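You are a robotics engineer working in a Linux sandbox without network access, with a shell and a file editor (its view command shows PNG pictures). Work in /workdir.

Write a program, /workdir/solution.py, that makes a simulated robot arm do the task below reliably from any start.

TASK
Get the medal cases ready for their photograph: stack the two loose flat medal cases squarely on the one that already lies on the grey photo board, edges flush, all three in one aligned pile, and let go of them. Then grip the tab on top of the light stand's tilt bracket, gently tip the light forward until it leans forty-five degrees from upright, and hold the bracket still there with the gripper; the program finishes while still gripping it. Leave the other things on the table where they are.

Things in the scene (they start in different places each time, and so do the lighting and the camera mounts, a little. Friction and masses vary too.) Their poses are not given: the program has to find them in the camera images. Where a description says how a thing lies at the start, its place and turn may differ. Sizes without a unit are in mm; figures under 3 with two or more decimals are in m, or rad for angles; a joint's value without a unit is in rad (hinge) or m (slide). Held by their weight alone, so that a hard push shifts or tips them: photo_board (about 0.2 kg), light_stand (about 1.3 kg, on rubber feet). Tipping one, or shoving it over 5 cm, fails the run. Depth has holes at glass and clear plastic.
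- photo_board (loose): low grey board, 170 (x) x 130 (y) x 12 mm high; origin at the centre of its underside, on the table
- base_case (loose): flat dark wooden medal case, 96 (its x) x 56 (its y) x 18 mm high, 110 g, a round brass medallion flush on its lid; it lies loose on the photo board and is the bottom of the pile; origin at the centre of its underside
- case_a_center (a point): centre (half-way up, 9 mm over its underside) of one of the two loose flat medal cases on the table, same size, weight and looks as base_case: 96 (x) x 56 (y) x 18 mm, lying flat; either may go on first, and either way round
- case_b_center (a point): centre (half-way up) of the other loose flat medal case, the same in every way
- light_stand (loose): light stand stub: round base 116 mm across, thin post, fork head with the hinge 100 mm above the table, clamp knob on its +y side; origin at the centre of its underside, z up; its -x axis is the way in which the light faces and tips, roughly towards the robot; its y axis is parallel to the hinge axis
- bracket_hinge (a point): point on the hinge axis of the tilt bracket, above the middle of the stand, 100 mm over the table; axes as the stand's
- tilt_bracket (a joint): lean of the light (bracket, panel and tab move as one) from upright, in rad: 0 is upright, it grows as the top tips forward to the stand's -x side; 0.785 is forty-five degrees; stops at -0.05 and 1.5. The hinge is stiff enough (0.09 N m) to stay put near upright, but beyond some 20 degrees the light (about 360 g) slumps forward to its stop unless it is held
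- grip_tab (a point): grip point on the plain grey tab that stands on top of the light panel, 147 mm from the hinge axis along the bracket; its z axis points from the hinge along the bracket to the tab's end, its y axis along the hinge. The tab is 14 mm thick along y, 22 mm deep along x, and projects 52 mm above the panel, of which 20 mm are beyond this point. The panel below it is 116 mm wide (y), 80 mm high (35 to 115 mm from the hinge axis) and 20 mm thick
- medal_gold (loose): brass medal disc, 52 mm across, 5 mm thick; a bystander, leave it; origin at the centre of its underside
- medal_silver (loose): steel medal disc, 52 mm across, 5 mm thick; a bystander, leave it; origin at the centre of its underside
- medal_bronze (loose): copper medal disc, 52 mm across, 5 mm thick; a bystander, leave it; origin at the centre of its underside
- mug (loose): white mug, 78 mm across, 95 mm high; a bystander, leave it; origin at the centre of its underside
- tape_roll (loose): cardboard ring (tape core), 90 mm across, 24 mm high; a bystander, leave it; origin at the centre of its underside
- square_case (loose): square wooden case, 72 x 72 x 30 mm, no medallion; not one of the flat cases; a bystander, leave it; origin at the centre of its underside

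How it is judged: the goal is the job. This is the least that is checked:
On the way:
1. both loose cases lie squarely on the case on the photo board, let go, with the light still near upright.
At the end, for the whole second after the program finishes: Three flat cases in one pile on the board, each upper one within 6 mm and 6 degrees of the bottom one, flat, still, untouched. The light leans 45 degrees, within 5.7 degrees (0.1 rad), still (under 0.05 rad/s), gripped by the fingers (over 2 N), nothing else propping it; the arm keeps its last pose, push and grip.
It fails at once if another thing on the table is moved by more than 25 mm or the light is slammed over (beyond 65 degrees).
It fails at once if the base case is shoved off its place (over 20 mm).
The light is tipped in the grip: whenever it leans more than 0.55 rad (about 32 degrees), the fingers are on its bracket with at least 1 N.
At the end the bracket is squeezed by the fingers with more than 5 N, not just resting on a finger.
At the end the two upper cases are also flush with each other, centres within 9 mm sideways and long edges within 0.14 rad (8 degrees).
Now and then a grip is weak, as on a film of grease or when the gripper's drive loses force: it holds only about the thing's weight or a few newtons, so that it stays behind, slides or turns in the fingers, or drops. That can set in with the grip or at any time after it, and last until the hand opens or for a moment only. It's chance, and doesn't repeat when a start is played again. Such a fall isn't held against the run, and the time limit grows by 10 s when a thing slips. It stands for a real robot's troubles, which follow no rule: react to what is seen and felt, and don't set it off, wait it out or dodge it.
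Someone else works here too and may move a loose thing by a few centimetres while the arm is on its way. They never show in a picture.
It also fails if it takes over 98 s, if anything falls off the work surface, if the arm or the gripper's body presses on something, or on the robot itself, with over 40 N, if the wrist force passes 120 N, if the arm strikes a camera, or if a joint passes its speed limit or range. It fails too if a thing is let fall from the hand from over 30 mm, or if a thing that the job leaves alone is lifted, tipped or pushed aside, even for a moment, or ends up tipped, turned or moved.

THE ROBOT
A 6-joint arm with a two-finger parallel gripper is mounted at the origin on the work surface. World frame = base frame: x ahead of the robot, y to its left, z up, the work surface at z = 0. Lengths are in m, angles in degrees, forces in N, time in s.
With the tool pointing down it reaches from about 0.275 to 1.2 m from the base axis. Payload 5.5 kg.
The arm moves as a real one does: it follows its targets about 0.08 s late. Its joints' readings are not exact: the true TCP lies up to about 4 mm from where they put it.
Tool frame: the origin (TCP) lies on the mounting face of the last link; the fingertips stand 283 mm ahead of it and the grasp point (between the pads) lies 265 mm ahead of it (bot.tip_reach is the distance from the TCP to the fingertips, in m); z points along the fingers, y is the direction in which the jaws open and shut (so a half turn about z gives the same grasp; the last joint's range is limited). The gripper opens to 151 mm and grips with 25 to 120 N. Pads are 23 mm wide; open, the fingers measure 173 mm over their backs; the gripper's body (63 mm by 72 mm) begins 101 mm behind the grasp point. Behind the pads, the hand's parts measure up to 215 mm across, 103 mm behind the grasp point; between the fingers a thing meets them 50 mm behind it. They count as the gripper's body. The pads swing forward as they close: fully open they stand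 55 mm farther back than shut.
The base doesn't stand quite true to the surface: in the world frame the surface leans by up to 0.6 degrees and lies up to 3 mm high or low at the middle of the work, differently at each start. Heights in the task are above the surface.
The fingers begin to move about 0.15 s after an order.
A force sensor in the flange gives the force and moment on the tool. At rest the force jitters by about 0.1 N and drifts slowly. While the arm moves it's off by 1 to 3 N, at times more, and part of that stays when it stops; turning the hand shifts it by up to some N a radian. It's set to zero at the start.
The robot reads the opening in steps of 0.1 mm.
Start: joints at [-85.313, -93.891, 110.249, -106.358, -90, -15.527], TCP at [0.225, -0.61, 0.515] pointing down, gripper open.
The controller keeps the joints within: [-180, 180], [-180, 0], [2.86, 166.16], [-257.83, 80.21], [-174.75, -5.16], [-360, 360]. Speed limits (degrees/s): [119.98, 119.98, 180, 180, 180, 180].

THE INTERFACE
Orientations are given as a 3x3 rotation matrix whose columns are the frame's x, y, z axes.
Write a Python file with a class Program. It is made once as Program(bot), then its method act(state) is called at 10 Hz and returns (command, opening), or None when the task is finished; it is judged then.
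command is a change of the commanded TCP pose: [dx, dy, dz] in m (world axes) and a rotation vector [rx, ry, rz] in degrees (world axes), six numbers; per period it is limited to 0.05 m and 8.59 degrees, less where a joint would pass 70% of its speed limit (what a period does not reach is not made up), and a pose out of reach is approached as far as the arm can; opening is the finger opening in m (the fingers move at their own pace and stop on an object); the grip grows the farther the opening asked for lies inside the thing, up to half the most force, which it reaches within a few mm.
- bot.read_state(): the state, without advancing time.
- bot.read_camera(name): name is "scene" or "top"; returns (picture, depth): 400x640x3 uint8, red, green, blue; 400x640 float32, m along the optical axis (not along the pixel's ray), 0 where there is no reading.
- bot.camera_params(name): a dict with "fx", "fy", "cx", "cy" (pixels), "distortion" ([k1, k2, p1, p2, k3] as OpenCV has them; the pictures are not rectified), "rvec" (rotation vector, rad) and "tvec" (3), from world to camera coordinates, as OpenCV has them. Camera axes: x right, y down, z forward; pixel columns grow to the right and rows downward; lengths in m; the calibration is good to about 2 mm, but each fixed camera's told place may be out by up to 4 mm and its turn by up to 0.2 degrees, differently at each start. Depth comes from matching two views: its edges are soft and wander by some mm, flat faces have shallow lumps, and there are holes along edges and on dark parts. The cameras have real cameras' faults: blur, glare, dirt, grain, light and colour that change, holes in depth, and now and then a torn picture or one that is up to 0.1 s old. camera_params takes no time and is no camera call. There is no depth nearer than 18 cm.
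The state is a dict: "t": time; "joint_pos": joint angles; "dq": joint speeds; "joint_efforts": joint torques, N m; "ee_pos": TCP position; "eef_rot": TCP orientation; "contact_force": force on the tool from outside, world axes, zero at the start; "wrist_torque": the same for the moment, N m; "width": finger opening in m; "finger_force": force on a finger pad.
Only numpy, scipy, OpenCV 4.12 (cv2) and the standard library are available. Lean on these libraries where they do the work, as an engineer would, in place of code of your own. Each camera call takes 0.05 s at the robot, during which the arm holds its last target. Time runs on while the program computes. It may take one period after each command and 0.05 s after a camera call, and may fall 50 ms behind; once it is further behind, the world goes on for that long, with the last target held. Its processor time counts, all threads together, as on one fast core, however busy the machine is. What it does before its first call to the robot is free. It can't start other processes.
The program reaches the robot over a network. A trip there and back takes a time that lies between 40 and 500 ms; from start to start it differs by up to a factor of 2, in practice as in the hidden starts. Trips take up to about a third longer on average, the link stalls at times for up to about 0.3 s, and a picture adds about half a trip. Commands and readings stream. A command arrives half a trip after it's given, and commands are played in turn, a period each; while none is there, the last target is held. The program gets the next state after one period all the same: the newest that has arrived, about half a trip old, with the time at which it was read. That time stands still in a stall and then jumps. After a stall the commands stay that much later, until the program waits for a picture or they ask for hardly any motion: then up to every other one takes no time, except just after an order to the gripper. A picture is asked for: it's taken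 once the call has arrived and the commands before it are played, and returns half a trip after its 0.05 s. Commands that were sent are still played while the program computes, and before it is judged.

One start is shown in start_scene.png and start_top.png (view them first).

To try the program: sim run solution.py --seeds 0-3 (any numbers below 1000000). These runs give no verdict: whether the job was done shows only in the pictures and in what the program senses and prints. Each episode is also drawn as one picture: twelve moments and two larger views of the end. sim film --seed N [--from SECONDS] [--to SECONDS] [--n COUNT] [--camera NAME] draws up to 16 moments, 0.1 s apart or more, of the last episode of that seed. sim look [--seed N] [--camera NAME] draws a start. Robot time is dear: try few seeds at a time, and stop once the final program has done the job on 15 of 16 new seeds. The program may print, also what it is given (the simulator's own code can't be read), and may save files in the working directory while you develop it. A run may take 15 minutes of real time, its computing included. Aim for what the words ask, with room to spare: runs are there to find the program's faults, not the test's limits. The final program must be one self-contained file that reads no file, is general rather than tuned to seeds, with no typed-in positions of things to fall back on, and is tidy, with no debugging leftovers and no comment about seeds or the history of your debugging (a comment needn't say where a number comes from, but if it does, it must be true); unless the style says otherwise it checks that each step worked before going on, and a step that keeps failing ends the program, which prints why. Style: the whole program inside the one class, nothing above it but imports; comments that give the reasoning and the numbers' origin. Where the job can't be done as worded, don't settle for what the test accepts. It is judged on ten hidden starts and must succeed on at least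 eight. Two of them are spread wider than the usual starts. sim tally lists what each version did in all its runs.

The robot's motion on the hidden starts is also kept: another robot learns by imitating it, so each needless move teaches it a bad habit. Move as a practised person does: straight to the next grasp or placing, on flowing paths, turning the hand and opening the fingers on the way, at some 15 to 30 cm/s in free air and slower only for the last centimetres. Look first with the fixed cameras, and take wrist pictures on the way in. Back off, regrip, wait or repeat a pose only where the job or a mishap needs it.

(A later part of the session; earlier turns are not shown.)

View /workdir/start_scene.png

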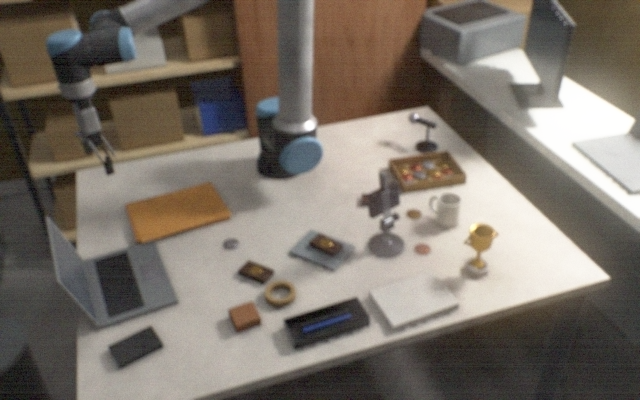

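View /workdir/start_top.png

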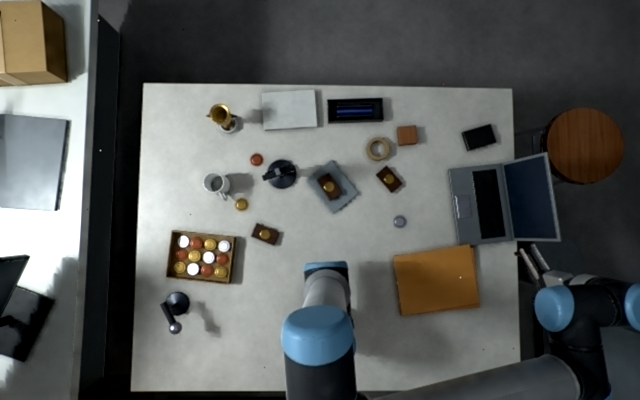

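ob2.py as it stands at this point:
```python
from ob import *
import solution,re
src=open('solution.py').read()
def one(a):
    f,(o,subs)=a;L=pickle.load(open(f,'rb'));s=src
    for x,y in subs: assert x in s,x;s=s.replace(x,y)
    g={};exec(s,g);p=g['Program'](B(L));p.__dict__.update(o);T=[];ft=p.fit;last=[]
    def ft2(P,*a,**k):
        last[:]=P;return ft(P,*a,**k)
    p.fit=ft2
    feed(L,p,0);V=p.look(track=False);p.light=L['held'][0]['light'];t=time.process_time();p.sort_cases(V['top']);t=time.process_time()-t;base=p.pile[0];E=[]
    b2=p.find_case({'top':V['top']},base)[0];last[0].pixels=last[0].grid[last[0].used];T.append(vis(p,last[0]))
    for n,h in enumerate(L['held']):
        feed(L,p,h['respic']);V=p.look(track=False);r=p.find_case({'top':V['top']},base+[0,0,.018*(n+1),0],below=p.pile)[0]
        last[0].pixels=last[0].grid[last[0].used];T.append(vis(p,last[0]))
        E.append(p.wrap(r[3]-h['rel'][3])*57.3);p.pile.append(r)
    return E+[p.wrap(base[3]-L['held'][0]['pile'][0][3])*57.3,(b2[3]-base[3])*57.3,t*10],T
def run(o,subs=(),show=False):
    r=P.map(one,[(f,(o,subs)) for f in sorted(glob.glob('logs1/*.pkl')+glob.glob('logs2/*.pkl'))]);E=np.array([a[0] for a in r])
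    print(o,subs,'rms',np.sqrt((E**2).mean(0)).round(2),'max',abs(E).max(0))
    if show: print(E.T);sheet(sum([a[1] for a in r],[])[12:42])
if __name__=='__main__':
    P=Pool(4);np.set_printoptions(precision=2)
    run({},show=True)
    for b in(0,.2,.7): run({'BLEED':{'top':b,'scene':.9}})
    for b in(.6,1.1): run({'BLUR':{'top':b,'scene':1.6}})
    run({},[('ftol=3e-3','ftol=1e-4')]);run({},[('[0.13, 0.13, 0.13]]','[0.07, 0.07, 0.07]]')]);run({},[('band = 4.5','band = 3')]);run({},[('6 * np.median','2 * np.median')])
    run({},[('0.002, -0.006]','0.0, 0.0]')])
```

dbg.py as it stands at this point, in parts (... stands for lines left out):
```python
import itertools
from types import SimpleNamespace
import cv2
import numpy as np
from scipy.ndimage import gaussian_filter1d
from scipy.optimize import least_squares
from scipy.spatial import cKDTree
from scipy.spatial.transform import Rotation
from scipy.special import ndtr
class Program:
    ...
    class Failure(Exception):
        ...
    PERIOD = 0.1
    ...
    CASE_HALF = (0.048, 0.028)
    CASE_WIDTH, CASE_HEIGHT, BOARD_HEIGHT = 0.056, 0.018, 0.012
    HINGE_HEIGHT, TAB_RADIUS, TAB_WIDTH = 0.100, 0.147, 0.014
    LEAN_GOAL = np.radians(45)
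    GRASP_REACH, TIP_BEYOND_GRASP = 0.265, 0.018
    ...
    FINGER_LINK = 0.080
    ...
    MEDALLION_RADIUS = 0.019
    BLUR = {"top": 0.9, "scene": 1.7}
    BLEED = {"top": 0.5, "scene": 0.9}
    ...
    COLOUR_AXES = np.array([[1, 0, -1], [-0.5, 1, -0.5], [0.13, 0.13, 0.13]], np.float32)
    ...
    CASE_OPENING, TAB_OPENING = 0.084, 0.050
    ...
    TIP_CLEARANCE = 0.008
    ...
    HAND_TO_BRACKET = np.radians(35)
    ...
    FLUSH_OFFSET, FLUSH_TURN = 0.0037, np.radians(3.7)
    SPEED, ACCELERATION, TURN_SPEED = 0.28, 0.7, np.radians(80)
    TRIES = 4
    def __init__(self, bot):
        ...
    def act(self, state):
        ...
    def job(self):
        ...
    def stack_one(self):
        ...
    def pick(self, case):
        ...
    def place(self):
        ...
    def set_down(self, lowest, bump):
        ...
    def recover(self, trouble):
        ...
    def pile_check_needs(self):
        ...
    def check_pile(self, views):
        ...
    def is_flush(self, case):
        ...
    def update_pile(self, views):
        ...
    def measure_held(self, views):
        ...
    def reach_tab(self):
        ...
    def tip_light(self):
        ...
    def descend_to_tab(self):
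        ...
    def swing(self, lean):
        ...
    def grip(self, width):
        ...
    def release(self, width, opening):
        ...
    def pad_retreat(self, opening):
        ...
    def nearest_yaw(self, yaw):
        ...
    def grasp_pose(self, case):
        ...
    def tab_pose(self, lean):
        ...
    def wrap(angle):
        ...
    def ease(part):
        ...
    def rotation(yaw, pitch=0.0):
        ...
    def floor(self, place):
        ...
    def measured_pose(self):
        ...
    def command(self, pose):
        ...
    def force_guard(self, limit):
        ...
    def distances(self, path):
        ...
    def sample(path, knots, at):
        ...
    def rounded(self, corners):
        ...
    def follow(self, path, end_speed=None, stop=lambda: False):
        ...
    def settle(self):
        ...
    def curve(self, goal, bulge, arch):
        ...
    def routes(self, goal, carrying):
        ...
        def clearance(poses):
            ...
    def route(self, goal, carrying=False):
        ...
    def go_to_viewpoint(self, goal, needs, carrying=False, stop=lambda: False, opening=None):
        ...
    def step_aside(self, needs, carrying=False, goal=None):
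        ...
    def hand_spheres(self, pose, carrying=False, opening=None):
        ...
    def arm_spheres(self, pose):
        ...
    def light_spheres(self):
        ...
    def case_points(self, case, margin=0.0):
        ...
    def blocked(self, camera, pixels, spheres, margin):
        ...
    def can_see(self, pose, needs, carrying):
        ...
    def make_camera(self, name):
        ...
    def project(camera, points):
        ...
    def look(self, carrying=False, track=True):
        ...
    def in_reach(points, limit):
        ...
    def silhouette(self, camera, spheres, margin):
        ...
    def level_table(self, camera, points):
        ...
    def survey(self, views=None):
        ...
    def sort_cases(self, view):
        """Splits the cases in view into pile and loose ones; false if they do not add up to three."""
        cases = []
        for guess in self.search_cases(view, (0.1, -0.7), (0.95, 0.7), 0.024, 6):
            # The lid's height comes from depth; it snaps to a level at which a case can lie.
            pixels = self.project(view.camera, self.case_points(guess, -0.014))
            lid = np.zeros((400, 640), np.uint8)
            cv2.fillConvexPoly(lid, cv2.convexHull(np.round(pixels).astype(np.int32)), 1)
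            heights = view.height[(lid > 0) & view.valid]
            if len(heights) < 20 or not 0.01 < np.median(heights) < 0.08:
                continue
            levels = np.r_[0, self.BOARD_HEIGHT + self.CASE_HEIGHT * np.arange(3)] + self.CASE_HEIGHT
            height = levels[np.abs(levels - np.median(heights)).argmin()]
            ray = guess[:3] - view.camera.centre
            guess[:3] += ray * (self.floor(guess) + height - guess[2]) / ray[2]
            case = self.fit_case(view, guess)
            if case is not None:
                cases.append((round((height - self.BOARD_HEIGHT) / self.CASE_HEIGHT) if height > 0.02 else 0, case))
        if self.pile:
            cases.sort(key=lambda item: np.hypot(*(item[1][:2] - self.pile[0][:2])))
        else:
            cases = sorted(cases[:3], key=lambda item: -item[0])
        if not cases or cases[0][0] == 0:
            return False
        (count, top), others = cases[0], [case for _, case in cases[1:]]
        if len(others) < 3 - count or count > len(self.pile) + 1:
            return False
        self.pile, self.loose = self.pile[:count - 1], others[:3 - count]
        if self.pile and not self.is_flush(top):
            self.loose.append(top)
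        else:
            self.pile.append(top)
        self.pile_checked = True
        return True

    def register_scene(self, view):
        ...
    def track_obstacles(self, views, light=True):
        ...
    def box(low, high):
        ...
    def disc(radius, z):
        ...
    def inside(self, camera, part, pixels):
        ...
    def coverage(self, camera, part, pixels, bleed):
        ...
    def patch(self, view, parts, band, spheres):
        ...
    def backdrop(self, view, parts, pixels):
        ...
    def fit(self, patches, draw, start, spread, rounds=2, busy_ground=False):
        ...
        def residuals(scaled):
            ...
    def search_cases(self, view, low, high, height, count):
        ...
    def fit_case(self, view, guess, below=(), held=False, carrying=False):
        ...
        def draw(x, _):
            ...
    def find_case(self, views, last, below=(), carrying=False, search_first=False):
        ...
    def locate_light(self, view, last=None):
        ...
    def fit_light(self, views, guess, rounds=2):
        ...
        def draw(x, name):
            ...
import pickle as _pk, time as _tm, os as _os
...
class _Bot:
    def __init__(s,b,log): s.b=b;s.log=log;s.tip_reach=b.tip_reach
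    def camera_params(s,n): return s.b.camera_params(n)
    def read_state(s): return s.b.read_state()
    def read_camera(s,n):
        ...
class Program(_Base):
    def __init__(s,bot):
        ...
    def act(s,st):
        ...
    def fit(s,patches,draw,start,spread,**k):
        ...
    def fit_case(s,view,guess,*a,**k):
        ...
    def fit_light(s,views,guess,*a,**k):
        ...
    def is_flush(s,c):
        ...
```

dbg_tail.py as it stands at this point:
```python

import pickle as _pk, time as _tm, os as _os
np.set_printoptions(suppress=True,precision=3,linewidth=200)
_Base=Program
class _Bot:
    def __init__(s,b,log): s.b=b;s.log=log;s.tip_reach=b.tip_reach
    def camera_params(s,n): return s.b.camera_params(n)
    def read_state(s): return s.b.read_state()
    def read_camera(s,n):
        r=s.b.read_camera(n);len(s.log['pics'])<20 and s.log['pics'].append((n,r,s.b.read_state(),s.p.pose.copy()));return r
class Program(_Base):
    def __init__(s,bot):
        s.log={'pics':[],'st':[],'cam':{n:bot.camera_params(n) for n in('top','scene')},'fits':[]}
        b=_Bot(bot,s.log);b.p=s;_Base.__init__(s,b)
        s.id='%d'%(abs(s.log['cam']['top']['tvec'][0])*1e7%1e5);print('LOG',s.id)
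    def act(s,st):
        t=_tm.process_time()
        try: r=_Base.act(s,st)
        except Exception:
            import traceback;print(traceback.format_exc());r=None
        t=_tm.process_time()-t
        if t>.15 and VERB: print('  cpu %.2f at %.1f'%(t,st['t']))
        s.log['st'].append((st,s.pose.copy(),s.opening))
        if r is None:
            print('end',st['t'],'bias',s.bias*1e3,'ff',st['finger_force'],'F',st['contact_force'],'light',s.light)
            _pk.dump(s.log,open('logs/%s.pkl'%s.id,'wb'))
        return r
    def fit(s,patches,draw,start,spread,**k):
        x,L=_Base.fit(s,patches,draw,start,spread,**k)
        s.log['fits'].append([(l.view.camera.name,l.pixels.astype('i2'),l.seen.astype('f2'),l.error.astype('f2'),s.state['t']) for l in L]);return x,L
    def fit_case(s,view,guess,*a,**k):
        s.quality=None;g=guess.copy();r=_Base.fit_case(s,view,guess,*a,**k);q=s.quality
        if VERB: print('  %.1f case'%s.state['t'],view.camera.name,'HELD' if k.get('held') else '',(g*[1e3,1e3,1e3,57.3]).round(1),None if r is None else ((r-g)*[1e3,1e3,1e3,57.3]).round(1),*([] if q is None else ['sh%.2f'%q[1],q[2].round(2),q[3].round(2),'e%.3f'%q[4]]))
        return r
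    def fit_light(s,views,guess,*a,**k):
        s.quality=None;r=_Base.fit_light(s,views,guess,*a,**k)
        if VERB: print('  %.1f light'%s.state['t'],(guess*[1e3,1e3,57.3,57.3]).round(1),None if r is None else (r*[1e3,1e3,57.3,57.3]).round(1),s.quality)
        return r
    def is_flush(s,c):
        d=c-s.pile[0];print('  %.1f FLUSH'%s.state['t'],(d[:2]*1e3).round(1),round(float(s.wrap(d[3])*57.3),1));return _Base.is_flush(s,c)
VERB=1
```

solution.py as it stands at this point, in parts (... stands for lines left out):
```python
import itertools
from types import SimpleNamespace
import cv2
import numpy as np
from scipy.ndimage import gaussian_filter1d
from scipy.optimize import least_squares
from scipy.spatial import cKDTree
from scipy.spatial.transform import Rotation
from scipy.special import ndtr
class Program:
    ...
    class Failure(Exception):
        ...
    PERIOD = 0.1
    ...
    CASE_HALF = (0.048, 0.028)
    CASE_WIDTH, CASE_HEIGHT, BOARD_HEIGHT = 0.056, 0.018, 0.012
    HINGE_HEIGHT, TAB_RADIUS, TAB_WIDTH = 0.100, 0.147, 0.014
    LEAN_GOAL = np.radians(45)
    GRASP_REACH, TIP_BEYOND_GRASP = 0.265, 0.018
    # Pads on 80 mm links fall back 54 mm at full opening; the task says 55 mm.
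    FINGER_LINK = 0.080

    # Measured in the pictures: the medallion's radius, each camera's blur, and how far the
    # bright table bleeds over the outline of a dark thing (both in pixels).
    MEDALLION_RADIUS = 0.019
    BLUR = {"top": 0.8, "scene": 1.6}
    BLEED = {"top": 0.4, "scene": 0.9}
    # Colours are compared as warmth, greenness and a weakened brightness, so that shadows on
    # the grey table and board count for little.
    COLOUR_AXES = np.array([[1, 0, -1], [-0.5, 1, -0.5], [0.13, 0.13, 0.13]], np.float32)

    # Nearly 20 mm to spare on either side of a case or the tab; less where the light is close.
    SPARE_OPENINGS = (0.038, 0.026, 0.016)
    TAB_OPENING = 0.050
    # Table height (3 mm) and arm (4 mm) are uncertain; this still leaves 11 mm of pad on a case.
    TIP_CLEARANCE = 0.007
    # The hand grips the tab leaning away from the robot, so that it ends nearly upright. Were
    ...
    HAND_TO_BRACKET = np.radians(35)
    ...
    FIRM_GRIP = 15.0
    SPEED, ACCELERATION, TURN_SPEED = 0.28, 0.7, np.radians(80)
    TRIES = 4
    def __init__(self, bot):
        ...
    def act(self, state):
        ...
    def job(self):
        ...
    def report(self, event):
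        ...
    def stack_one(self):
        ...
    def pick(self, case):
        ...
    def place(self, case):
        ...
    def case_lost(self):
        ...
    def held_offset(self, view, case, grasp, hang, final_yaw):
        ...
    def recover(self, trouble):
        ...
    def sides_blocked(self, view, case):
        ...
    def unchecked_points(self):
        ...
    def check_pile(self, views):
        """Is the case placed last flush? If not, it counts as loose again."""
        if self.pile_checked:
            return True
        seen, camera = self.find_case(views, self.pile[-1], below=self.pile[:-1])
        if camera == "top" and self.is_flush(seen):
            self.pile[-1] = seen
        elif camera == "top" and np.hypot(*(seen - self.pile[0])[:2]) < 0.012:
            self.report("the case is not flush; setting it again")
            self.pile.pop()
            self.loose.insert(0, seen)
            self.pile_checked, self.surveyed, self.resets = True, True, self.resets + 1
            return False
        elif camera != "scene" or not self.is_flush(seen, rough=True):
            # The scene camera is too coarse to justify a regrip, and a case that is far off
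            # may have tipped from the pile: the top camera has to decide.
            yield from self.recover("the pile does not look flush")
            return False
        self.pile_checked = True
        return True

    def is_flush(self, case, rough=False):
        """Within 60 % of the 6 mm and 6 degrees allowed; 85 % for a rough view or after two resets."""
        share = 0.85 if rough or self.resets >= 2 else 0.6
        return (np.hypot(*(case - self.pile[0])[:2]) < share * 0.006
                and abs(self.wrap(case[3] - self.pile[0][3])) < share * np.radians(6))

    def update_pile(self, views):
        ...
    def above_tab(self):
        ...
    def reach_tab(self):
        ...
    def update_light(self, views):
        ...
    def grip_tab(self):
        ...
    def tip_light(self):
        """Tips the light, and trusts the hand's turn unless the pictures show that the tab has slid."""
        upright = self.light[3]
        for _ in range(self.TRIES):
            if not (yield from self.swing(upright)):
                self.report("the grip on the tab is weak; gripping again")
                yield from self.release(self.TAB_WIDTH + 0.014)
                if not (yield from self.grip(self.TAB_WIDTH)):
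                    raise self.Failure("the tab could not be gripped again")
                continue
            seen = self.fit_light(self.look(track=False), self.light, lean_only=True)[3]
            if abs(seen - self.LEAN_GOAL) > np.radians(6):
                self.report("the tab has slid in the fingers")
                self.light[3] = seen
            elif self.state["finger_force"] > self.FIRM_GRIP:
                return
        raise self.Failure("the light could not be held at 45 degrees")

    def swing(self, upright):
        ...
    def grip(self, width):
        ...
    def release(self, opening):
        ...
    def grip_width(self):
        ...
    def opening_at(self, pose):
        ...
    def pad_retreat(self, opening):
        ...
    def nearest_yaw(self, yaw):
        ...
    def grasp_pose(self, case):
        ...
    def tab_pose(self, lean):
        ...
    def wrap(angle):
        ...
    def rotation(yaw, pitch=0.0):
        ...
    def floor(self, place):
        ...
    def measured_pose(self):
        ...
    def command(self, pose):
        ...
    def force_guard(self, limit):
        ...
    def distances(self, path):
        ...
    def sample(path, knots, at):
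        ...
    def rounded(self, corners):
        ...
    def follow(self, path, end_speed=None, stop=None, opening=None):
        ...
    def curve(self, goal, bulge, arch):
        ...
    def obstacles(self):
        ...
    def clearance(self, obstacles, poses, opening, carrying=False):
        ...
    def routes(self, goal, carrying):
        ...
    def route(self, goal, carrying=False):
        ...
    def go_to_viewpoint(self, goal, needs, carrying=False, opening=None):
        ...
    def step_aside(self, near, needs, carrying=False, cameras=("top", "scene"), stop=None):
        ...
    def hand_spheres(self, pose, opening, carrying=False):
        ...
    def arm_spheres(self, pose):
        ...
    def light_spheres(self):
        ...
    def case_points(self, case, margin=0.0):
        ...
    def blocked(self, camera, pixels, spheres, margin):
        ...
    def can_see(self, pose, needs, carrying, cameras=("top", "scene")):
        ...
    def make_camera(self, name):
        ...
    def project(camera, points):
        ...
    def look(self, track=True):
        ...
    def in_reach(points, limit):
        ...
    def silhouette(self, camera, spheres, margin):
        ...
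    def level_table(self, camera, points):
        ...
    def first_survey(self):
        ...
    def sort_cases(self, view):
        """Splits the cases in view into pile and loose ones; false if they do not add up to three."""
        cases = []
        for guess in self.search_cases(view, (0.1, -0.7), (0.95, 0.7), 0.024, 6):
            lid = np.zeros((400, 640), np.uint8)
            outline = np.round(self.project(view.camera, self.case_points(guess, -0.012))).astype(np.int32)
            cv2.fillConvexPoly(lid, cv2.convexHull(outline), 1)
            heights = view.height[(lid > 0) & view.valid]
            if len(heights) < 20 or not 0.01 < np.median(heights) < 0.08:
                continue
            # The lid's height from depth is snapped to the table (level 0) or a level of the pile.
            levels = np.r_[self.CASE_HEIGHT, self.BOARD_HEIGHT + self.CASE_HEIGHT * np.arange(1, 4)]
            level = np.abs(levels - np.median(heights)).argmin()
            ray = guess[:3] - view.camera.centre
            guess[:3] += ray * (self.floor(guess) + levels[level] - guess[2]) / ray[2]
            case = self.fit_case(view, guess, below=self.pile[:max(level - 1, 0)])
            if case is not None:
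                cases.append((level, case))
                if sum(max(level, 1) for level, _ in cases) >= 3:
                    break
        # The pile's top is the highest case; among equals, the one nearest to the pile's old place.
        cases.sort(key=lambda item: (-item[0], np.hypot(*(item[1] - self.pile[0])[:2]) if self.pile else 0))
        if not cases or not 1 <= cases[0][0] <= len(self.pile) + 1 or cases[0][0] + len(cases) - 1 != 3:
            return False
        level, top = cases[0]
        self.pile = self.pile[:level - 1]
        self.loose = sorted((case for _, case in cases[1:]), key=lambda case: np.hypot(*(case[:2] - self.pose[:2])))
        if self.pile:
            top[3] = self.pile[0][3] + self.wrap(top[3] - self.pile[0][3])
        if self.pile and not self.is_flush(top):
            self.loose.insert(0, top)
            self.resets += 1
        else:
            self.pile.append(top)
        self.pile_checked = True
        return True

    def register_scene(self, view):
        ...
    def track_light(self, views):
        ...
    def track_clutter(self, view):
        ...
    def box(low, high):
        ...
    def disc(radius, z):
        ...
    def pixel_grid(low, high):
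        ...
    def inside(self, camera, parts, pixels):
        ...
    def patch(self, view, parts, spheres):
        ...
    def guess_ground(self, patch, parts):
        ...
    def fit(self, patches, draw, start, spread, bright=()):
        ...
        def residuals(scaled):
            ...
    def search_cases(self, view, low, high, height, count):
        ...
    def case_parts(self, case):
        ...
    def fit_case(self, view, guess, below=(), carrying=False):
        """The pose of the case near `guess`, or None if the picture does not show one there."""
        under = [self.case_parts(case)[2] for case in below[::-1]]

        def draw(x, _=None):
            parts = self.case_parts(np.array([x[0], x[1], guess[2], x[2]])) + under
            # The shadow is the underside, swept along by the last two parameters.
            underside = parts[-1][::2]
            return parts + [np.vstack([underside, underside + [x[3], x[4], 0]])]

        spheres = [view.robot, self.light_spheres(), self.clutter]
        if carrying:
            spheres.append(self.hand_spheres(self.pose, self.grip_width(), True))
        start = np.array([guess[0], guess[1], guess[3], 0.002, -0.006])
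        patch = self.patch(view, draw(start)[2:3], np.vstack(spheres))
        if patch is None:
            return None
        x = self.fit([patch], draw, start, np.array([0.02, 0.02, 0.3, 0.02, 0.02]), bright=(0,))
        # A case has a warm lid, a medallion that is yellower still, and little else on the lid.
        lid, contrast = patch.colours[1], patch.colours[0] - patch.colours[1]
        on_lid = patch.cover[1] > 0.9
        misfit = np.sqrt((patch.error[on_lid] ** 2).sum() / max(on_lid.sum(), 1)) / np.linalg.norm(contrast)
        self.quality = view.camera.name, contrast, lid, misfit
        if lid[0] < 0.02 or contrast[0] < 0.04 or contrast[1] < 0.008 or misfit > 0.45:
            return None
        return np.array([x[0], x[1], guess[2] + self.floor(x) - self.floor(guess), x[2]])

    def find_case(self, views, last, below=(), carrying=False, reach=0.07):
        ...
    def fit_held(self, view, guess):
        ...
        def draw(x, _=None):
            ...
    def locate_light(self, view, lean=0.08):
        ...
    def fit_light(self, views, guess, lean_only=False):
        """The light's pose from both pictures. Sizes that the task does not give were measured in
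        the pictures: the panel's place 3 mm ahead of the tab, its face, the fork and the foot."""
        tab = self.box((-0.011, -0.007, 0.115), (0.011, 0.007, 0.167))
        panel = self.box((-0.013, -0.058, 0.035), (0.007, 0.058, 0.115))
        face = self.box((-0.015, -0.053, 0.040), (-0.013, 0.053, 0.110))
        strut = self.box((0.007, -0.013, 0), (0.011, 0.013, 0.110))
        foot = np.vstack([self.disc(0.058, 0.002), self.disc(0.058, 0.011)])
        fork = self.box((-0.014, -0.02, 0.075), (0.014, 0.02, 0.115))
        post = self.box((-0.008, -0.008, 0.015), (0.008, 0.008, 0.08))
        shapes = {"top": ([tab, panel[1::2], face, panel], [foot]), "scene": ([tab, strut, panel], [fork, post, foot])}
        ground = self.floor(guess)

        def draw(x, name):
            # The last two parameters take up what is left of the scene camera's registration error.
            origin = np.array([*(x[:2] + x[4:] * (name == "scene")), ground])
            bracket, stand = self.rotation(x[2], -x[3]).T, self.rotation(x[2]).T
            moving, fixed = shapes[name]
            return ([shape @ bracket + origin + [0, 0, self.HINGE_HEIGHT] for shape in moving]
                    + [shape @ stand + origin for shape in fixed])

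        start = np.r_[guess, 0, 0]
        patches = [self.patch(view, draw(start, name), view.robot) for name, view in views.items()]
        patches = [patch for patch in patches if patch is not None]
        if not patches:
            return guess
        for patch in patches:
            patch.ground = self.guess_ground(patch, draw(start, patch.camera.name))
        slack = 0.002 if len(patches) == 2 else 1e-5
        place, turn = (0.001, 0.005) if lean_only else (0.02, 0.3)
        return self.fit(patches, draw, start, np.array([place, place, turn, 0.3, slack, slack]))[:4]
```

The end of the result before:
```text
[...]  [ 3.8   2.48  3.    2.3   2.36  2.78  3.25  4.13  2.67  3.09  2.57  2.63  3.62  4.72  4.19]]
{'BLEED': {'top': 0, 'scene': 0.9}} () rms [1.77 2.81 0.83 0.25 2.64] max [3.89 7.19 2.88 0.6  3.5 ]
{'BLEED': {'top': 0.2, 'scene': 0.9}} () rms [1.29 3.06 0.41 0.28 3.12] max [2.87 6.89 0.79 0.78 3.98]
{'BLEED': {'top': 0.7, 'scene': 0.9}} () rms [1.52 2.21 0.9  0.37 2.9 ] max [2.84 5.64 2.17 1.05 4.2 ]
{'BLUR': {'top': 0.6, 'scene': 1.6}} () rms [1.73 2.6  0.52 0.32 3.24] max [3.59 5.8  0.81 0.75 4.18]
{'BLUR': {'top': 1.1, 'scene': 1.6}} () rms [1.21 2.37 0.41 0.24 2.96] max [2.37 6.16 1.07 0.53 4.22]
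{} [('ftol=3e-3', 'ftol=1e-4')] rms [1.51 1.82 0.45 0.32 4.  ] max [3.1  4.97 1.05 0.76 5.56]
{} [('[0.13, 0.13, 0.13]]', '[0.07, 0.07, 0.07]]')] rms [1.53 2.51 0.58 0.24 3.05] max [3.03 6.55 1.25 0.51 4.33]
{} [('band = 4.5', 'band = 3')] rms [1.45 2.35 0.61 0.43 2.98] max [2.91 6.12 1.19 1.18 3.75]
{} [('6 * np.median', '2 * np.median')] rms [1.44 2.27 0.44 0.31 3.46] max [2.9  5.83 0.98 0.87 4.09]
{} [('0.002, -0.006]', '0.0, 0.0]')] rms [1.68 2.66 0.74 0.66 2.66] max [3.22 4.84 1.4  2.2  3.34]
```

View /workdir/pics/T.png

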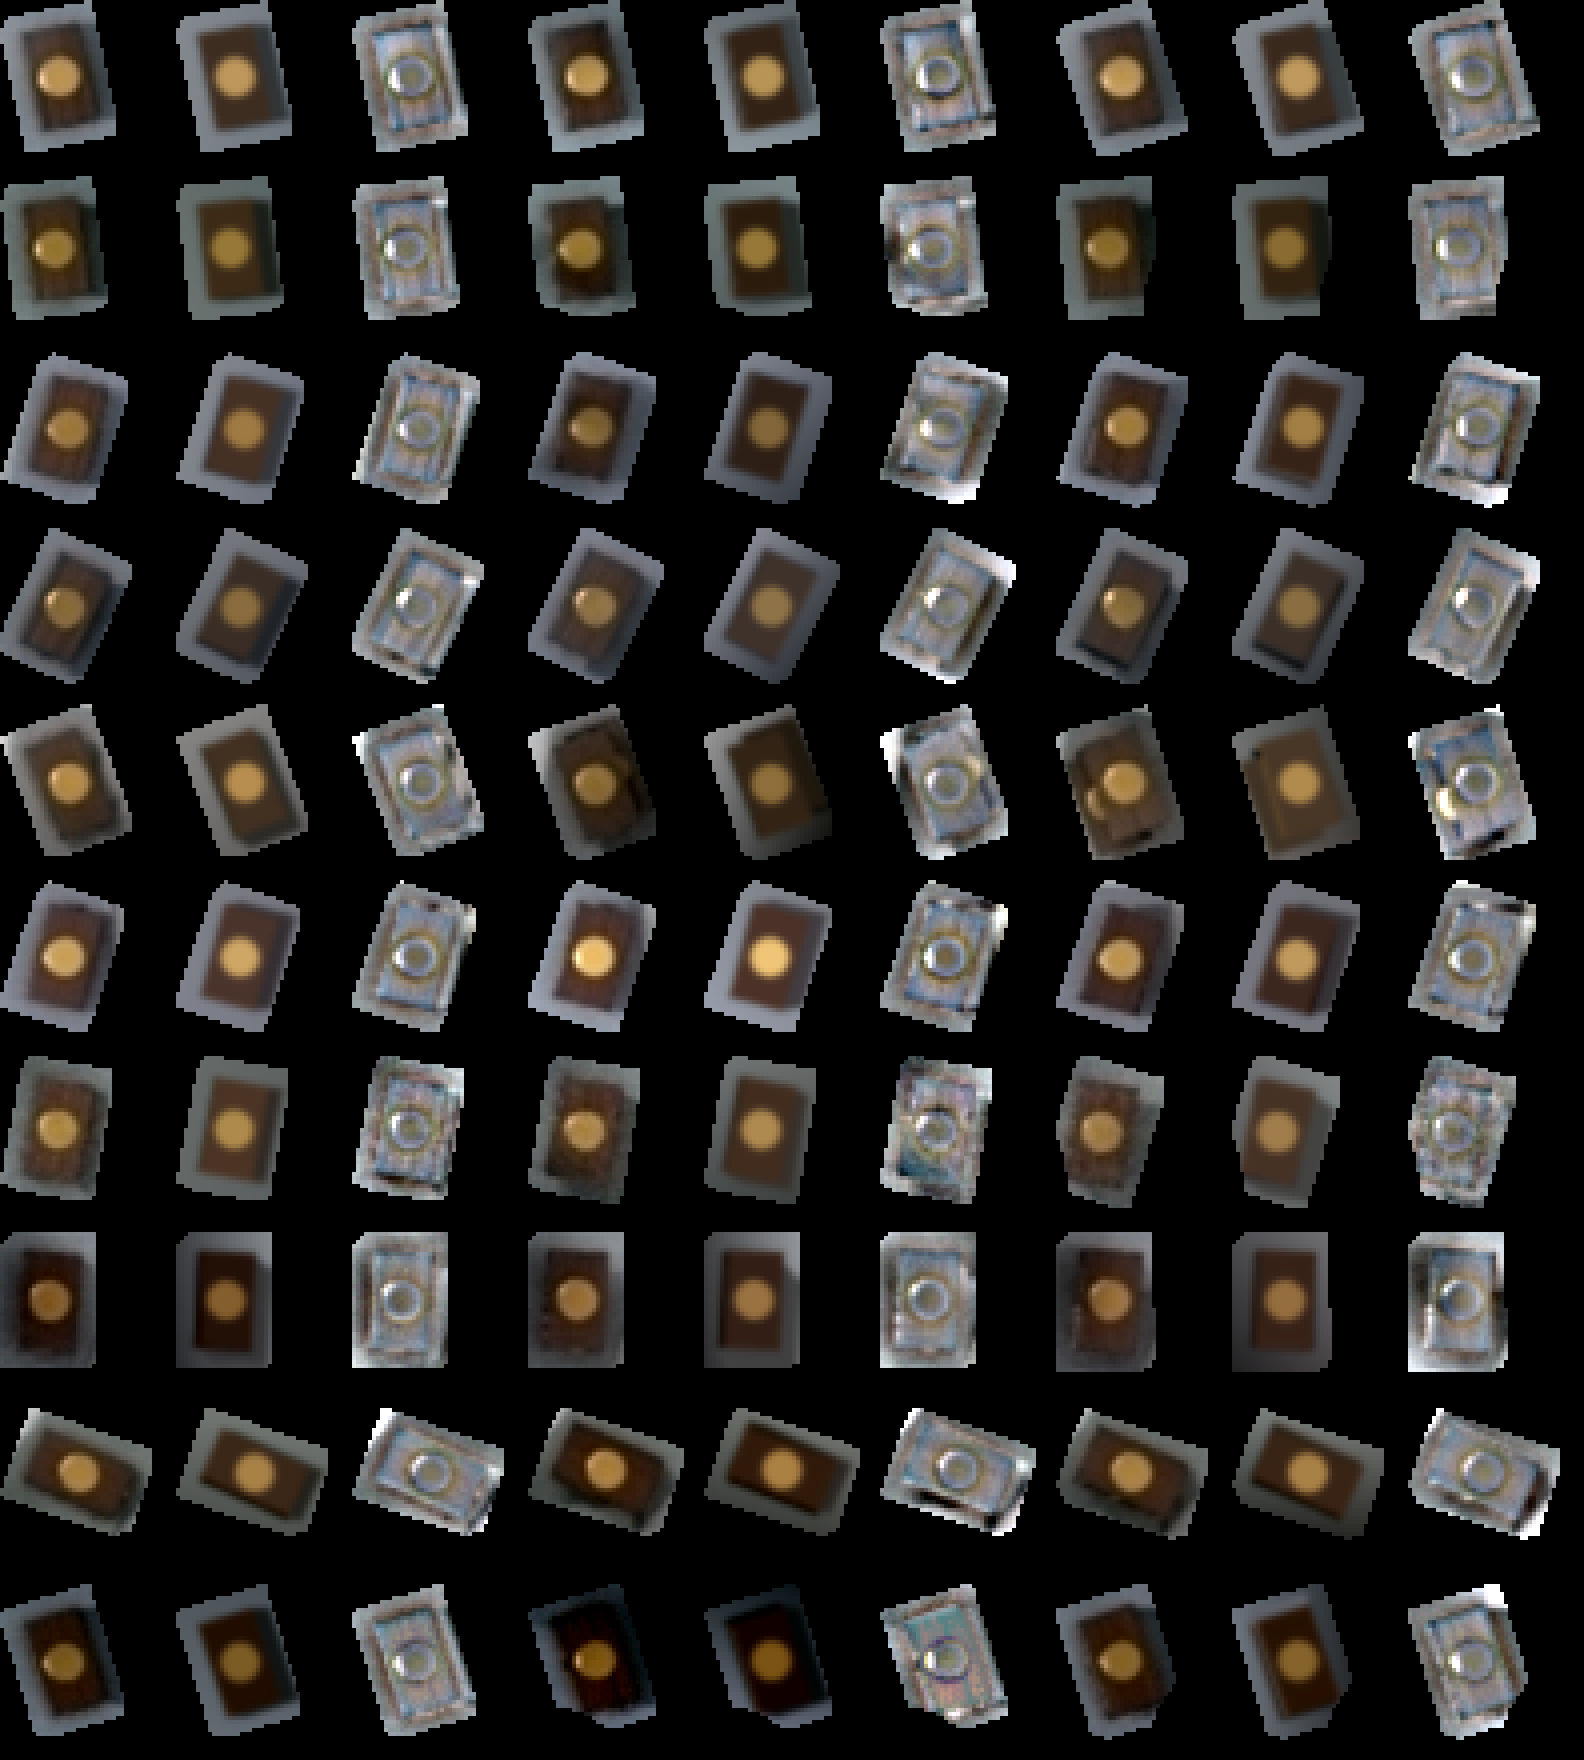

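```bash
cd /workdir; cat > ed.py <<'E'
s=open('solution.py').read()
def R(a,b):
    global s
    assert s.count(a)==1,a;s=s.replace(a,b)
def B(a,b,new): R(s[s.index(a):s.index(b)],new)
def W(): open('solution.py','w').write(s)
E
python3 - <<'E'
exec(open('ed.py').read())
B("        under = [self.case_parts(case)[2] for case in below[::-1]]","        spheres = [view.robot, self.light_spheres(), self.clutter]",'''        under = [self.case_parts(case)[2] for case in below[::-1]]

        def draw(x, _=None):
            medallion, lid, body = self.case_parts(np.array([x[0], x[1], guess[2], x[2]]))
            sides = np.vstack([body, *under])
            # The shadow is the lowest underside, swept along by the last two parameters.
            underside = sides[-8::2]
            return [medallion, lid, sides, np.vstack([underside, underside + [x[3], x[4], 0]])]

''')
R("""        share = 0.85 if rough or self.resets >= 2 else 0.6
        return (np.hypot(*(case - self.pile[0])[:2]) < share * 0.006
                and abs(self.wrap(case[3] - self.pile[0][3])) < share * np.radians(6))""",
"""        offset, turn = (0.005, 9) if rough else (0.005, 5) if self.resets >= 2 else (0.0038, 4.5)
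        return (np.hypot(*(case - self.pile[0])[:2]) < offset
                and abs(self.wrap(case[3] - self.pile[0][3])) < np.radians(turn))""")
R('''"""Within 60 % of the 6 mm and 6 degrees allowed; 85 % for a rough view or after two resets."""''',
'''"""Well within the 6 mm and 6 degrees allowed, or just within after two resets. A rough view
        (the scene camera's, which misjudges a pile's turn by up to 7 degrees) only shows mishaps."""''')
R("            self.pile[-1] = seen\n","            self.pile[-1][:2] = seen[:2]  # the jaws set its turn more exactly than it can be seen\n")
R("""        if not patches:
            return guess
""","""        # At 45 degrees the tab moves along the scene camera's line of sight: that view is not enough.
        if len(patches) < (2 if lean_only else 1):
            return guess
""")
R("abs(seen - self.LEAN_GOAL) > np.radians(6)","abs(seen - self.LEAN_GOAL) > np.radians(7)")
W()
s=open('ob2.py').read();s=s[:s.index("    for b in(0,.2")]+"    run({},[('ftol=3e-3','ftol=5e-4')]);run({'BLUR':{'top':1.,'scene':1.6}});run({},[('draw(start)[2:3]','draw(start)[1:2]')]);run({},[('0.01 * np.eye','0.1 * np.eye')])";open('ob2.py','w').write(s)
E
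OMP_NUM_THREADS=1 python3 ob2.py
```

```text
{} () rms [4.   3.75 0.42 0.32 2.94] max [12.76  6.44  0.96  0.87  4.08]
[[-12.76   0.12   0.79  -1.28   3.59   0.68  -2.77   3.55  -2.11  -2.48   4.03  -0.83   0.74   3.56   0.56]
 [  6.33  -6.44  -0.95  -0.01  -0.42   0.57   4.48   1.41  -4.87  -4.63  -6.11  -3.51   3.15  -0.52   0.65]
 [ -0.3   -0.12  -0.37  -0.74  -0.41  -0.41  -0.61   0.08  -0.07  -0.36   0.02   0.96  -0.07   0.25  -0.11]
 [  0.5    0.23   0.01  -0.04   0.23   0.45  -0.02  -0.87   0.39  -0.17   0.09  -0.     0.13  -0.04  -0.06]
 [  4.01   3.57   2.33   2.55   3.01   3.1    3.21   4.08   1.99   2.2    2.36   2.52   2.5    3.02   2.69]]
{} [('ftol=3e-3', 'ftol=5e-4')] rms [3.96 3.82 0.44 0.32 3.48] max [12.84  6.52  0.95  0.76  5.49]
{'BLUR': {'top': 1.0, 'scene': 1.6}} () rms [3.98 3.76 0.45 0.38 2.55] max [12.61  6.47  0.99  1.17  3.69]
{} [('draw(start)[2:3]', 'draw(start)[1:2]')] rms [3.74 3.62 0.49 0.27 2.96] max [12.81  6.48  1.15  0.66  4.72]
{} [('0.01 * np.eye', '0.1 * np.eye')] rms [3.99 3.93 0.42 0.3  2.69] max [12.96  6.57  0.96  0.9   3.92]
```

```bash
cd /workdir; python3 - <<'E'
s=open('ob2.py').read();s=s[:s.index("    run({},show=True)")]+"""    a="sides = np.vstack([body, *under])"
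    run({},[(a,"sides = body")],True)
    run({},[(a,"sides = body - (body[:,2:]<guess[2]-.01)*np.array([0,0,.018*len(under)])")],True)
    run({},[(a,"sides = body - (body[:,2:]<guess[2]-.01)*np.array([0,0,.018*len(under)])"),("return [medallion, lid, sides,","return [medallion, sides, sides,")],True)
""";open('ob2.py','w').write(s)
E
OMP_NUM_THREADS=1 python3 ob2.py
```

```text
{} [('sides = np.vstack([body, *under])', 'sides = body')] rms [1.35 1.03 0.42 0.32 3.82] max [3.79 2.43 0.96 0.87 4.87]
[[-3.79  0.79  0.34 -1.66  0.59 -0.01 -0.23 -0.78 -1.1  -0.6   1.73  0.53  0.18  1.86  0.48]
 [-1.47  0.38  1.16 -0.76  0.36  0.77  0.    1.85 -0.12 -2.43 -0.01  0.39 -0.63 -0.99  0.47]
 [-0.3  -0.12 -0.37 -0.74 -0.41 -0.41 -0.61  0.08 -0.07 -0.36  0.02  0.96 -0.07  0.25 -0.11]
 [ 0.5   0.23  0.01 -0.04  0.23  0.45 -0.02 -0.87  0.39 -0.17  0.09 -0.    0.13 -0.04 -0.06]
 [ 3.5   2.88  3.77  3.83  2.97  3.69  3.53  4.34  3.09  3.97  4.18  4.19  3.77  4.87  4.21]]
{} [('sides = np.vstack([body, *under])', 'sides = body - (body[:,2:]<guess[2]-.01)*np.array([0,0,.018*len(under)])')] rms [1.39 1.22 0.42 0.32 3.4 ] max [3.17 3.2  0.96 0.87 4.78]
[[-3.17  0.84  0.41  1.11  1.02 -0.4  -2.07 -0.23 -1.93 -0.34  1.22  2.11  0.12  0.64  1.  ]
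 [ 1.05 -0.01 -0.9   1.11  0.34  0.69  0.33  0.06 -3.2  -2.31 -0.64  1.44 -0.37 -0.55 -0.03]
 [-0.3  -0.12 -0.37 -0.74 -0.41 -0.41 -0.61  0.08 -0.07 -0.36  0.02  0.96 -0.07  0.25 -0.11]
 [ 0.5   0.23  0.01 -0.04  0.23  0.45 -0.02 -0.87  0.39 -0.17  0.09 -0.    0.13 -0.04 -0.06]
 [ 3.98  2.86  2.56  3.6   3.07  2.68  3.93  4.45  1.98  2.87  3.96  2.95  3.42  4.78  2.73]]
{} [('sides = np.vstack([body, *under])', 'sides = body - (body[:,2:]<guess[2]-.01)*np.array([0,0,.018*len(under)])'), ('return [medallion, lid, sides,', 'return [medallion, sides, sides,')] rms [1.2  1.37 0.55 0.51 3.44] max [2.2  4.   1.26 1.5  4.36]
[[-1.16  0.89  1.18  1.78  0.95  0.05 -1.72  0.39 -1.48 -0.53  1.26  2.2  -0.27  0.44  1.31]
 [ 0.99  0.32 -0.12  1.86 -0.2   0.1   0.61  0.31 -4.   -2.21 -0.69  1.09 -0.25 -0.57 -0.34]
 [-0.27 -0.06  0.13 -1.26 -0.54 -0.38 -0.44 -0.85 -0.12 -0.46 -0.2   1.06 -0.32  0.25 -0.13]
 [ 1.5   0.15  0.01  0.61  0.45  0.4   0.02  0.89  0.08 -0.07  0.1   0.   -0.1  -0.08 -0.09]
 [ 2.85  3.16  4.09  3.56  2.47  3.03  3.95  4.36  2.43  3.35  3.83  2.69  4.1   2.89  3.95]]
```

```bash
cd /workdir; python3 - <<'E'
exec(open('ed.py').read())
B("        under = [self.case_parts(case)[2] for case in below[::-1]]","        spheres = [view.robot, self.light_spheres(), self.clutter]",'''        # From above, the cases below show only as slivers, and drawing those spoils the turn.
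        under = [self.case_parts(case)[2] for case in below[::-1] if view.camera.name == "scene"]

        def draw(x, _=None):
            parts = self.case_parts(np.array([x[0], x[1], guess[2], x[2]])) + under
            # The shadow is the lowest underside, swept along by the last two parameters.
            underside = parts[-1][::2]
            return parts + [np.vstack([underside, underside + [x[3], x[4], 0]])]

''')
R("self.fit_case(view, guess, below=self.pile[:max(level - 1, 0)])","self.fit_case(view, guess)")
R("""        if lid[0] < 0.02 or contrast[0] < 0.04 or contrast[1] < 0.008 or misfit > 0.45:""","""        if lid[0] < 0.02 or contrast[0] + 2 * contrast[1] < 0.08 or misfit > self.MISFIT[view.camera.name]:""")
R('''    BLEED = {"top": 0.4, "scene": 0.9}
''','''    BLEED = {"top": 0.4, "scene": 0.9}
    # Error left on a fitted lid, as a share of the medallion's contrast. True cases left up to
    # 0.2 in the top pictures and 0.42 in the scene pictures.
    MISFIT = {"top": 0.33, "scene": 0.5}
''')
W()
E
cat > dbg_tail.py <<'E'

import pickle as _pk, time as _tm
np.set_printoptions(suppress=True,precision=2,linewidth=200)
_Base=Program;_K=np.array([1e3,1e3,1e3,57.3]);_KL=np.array([1e3,1e3,57.3,57.3])
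class _Bot:
    def __init__(s,b,log): s.b=b;s.log=log;s.tip_reach=b.tip_reach
    def camera_params(s,n): return s.b.camera_params(n)
    def read_state(s): return s.b.read_state()
    def read_camera(s,n):
        r=s.b.read_camera(n)
        if len(s.log['pics'])<24: s.log['pics'].append((n,r,s.b.read_state(),s.p.pose.copy()))
        return r
class Program(_Base):
    def __init__(s,bot):
        s.log={'pics':[],'st':[],'cam':{n:bot.camera_params(n) for n in('top','scene')}}
        b=_Bot(bot,s.log);b.p=s;_Base.__init__(s,b);s.notes=[];s.fmax=np.zeros(3)
        s.id='%d'%(abs(s.log['cam']['top']['tvec'][0])*1e7%1e5)
    def act(s,st):
        try: r=_Base.act(s,st)
        except Exception:
            import traceback;print(traceback.format_exc());r=None
        s.log['st'].append((st,s.pose.copy(),s.opening))
        if r is None:
            print('LOG',s.id,*s.notes,sep=' | ');print('end %.1f'%st['t'],'bias',s.bias*1e3,'ff %.0f'%st['finger_force'],'swing F',s.fmax.round(1),'light',(s.light*_KL).round(1))
            _pk.dump(s.log,open('logs/%s.pkl'%s.id,'wb'))
        return r
    def swing(s,u):
        g=_Base.swing(s,u)
        while True:
            try: m=next(g)
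            except StopIteration as e: return e.value
            s.fmax=np.maximum(s.fmax,abs((s.state['contact_force']-s.rest_force)@s.rotation(s.light[2])));yield m
    def fit_light(s,v,g,lean_only=False):
        r=_Base.fit_light(s,v,g,lean_only)
        if lean_only: s.notes.append('lean -' if r is g else 'lean %.1f'%(r[3]*57.3))
        return r
    def go_to_viewpoint(s,goal,*a,**k):
        yield from _Base.go_to_viewpoint(s,goal,*a,**k);s.notes.append('vp%d'%(np.linalg.norm((s.pose-goal)[:3])*1e3))
    def fit_held(s,v,g):
        r=_Base.fit_held(s,v,g);s.notes.append('held %s'%(None if r is None else ((r-g[:2])*1e3).round(1)));return r
    def find_case(s,*a,**k):
        r=_Base.find_case(s,*a,**k);s.cam=r[1]
        if r[0] is None and s.backdrop: s.notes.append('NOTFOUND')
        return r
    def is_flush(s,c,rough=False):
        d=c-s.pile[0];s.notes.append('FLUSH%s %s %.1f'%('(scene)'*rough,(d[:2]*1e3).round(1),s.wrap(d[3])*57.3));return _Base.is_flush(s,c,rough)
E
cat solution.py dbg_tail.py > dbg.py; time sim run dbg.py --seeds 11,14,16-21 | grep -v drawn
```

```text
seed 11: ran (26.51 s, 2.05 s of it while the program computed)
  peaks (forces smoothed over 0.04 s; joint_speed as a share of its limit): {'wrist_N': 22.59, 'joint_speed': 0.34}
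  printed:
    LOG | 71679 | vp82 | vp103 | held [1.4 1.5] | vp194 | FLUSH [0.1 1.2] 0.6 | vp116 | held [ 5.2 -1.4] | vp0 | FLUSH [0.2 1.8] -0.7 | lean 43.5
    end 24.6 bias [-3.75  0.69] ff 60 swing F [ 3.1  8.  10.2] light [620.   39.   28.1  45. ]
seed 14: ran (34.36 s, 2.34 s of it while the program computed)
  peaks (forces smoothed over 0.04 s; joint_speed as a share of its limit): {'wrist_N': 17.36, 'joint_speed': 0.37}
  printed:
    11.9 s: the case is not flush; setting it again
    LOG | 18698 | vp81 | vp155 | held [1.3 1. ] | vp141 | FLUSH [-5.7  3.5] -0.6 | vp84 | held [-2.2  4.1] | vp158 | FLUSH [-1.   1.2] 1.4 | vp64 | held [-3.8  1.1] | vp0 | FLUSH [-1.6  1.3] 2.4 | lean -
    end 32.5 bias [-0.63 -4.3 ] ff 60 swing F [4.5 4.8 9.8] light [649.7 176.4  25.   45. ]
seed 16: ran (26.57 s, 2.13 s of it while the program computed)
  peaks (forces smoothed over 0.04 s; joint_speed as a share of its limit): {'wrist_N': 15.43, 'joint_speed': 0.48}; upsets: ['case_a was moved 20 mm at 10.4 s']
  printed:
    LOG | 26876 | vp68 | vp81 | held [ 0.7 -0.4] | vp188 | FLUSH [-1.6 -0.1] -1.3 | vp112 | held [-1.  -3.2] | vp0 | FLUSH(scene) [-0.5  2.5] 0.3 | lean -
    end 24.8 bias [0.54 1.69] ff 61 swing F [4.3 2.4 9.2] light [636.7 114.4  11.3  45. ]
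seed 17: ran (12.78 s, 1.2 s of it while the program computed)
  peaks (forces smoothed over 0.04 s; joint_speed as a share of its limit): {'wrist_N': 15.11, 'joint_speed': 0.42}
  printed:
    Stopped at 10.8 s: there is no clear path for the hand
    LOG | 14484 | vp68 | vp59 | held [0.3 3. ] | vp121 | FLUSH [-1.4  0.6] 0.3
    end 10.8 bias [-1.5 -1.3] ff 0 swing F [0. 0. 0.] light [549.2 -35.4 -40.5   5.5]
seed 18: ran (25.61 s, 2.0 s of it while the program computed)
  peaks (forces smoothed over 0.04 s; joint_speed as a share of its limit): {'wrist_N': 14.66, 'joint_speed': 0.49}; upsets: ['case_a was moved 35 mm at 8.5 s']
  printed:
    LOG | 40727 | vp68 | vp116 | held [-0.9  4.6] | vp147 | FLUSH(scene) [-0.6  1. ] 0.6 | vp93 | held [7.2 1.8] | vp0 | FLUSH(scene) [-1.8  0.2] 0.7 | lean -
    end 23.9 bias [-4.31 -5.02] ff 60 swing F [ 6.2  3.2 10.2] light [654.  137.    3.1  45. ]
seed 19: ran (25.05 s, 1.36 s of it while the program computed)
  peaks (forces smoothed over 0.04 s; joint_speed as a share of its limit): {'wrist_N': 16.18, 'joint_speed': 0.33}
  printed:
    14.8 s: the pile has been moved
    LOG | 89585 | vp68 | vp96 | held [9.5 4.6] | vp193 | FLUSH(scene) [1.4 1.8] 1.6 | vp93 | held [1.4 1.2] | vp0 | FLUSH(scene) [1.8 0.7] -1.1 | lean -
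    end 23.2 bias [-2.88 -6.21] ff 61 swing F [3.  1.5 7.5] light [628.5 196.8  12.8  45. ]
seed 20: ran (24.93 s, 1.57 s of it while the program computed)
  peaks (forces smoothed over 0.04 s; joint_speed as a share of its limit): {'wrist_N': 27.5, 'joint_speed': 0.29}; upsets: ['case_a was moved 26 mm at 2.3 s']
  printed:
    LOG | 85136 | vp13 | vp124 | held [ 0.8 -0.6] | vp90 | FLUSH [ 0.8 -1.1] -0.4 | vp64 | held [-1.9 -0.4] | vp0 | FLUSH(scene) [2.6 0.2] 2.4 | lean 46.0
    end 23.1 bias [1.1  0.58] ff 60 swing F [ 5.5  4.6 13. ] light [594.4  15.7  14.1  45. ]
seed 21: ran (24.14 s, 1.5 s of it while the program computed)
  peaks (forces smoothed over 0.04 s; joint_speed as a share of its limit): {'wrist_N': 15.02, 'joint_speed': 0.39}
  printed:
    LOG | 25170 | vp68 | vp111 | held [-6.3  9. ] | vp161 | FLUSH(scene) [-0.8  2.5] -0.3 | vp103 | held [-0.9  2.6] | vp0 | FLUSH(scene) [0.8 1.6] 0.6 | lean -
    end 22.4 bias [ 0.22 -8.42] ff 60 swing F [ 4.8  8.1 14. ] light [633.3 163.7  -5.1  45. ]
8 run

real	1m46.931s
user	0m0.054s
sys	0m0.009s
```

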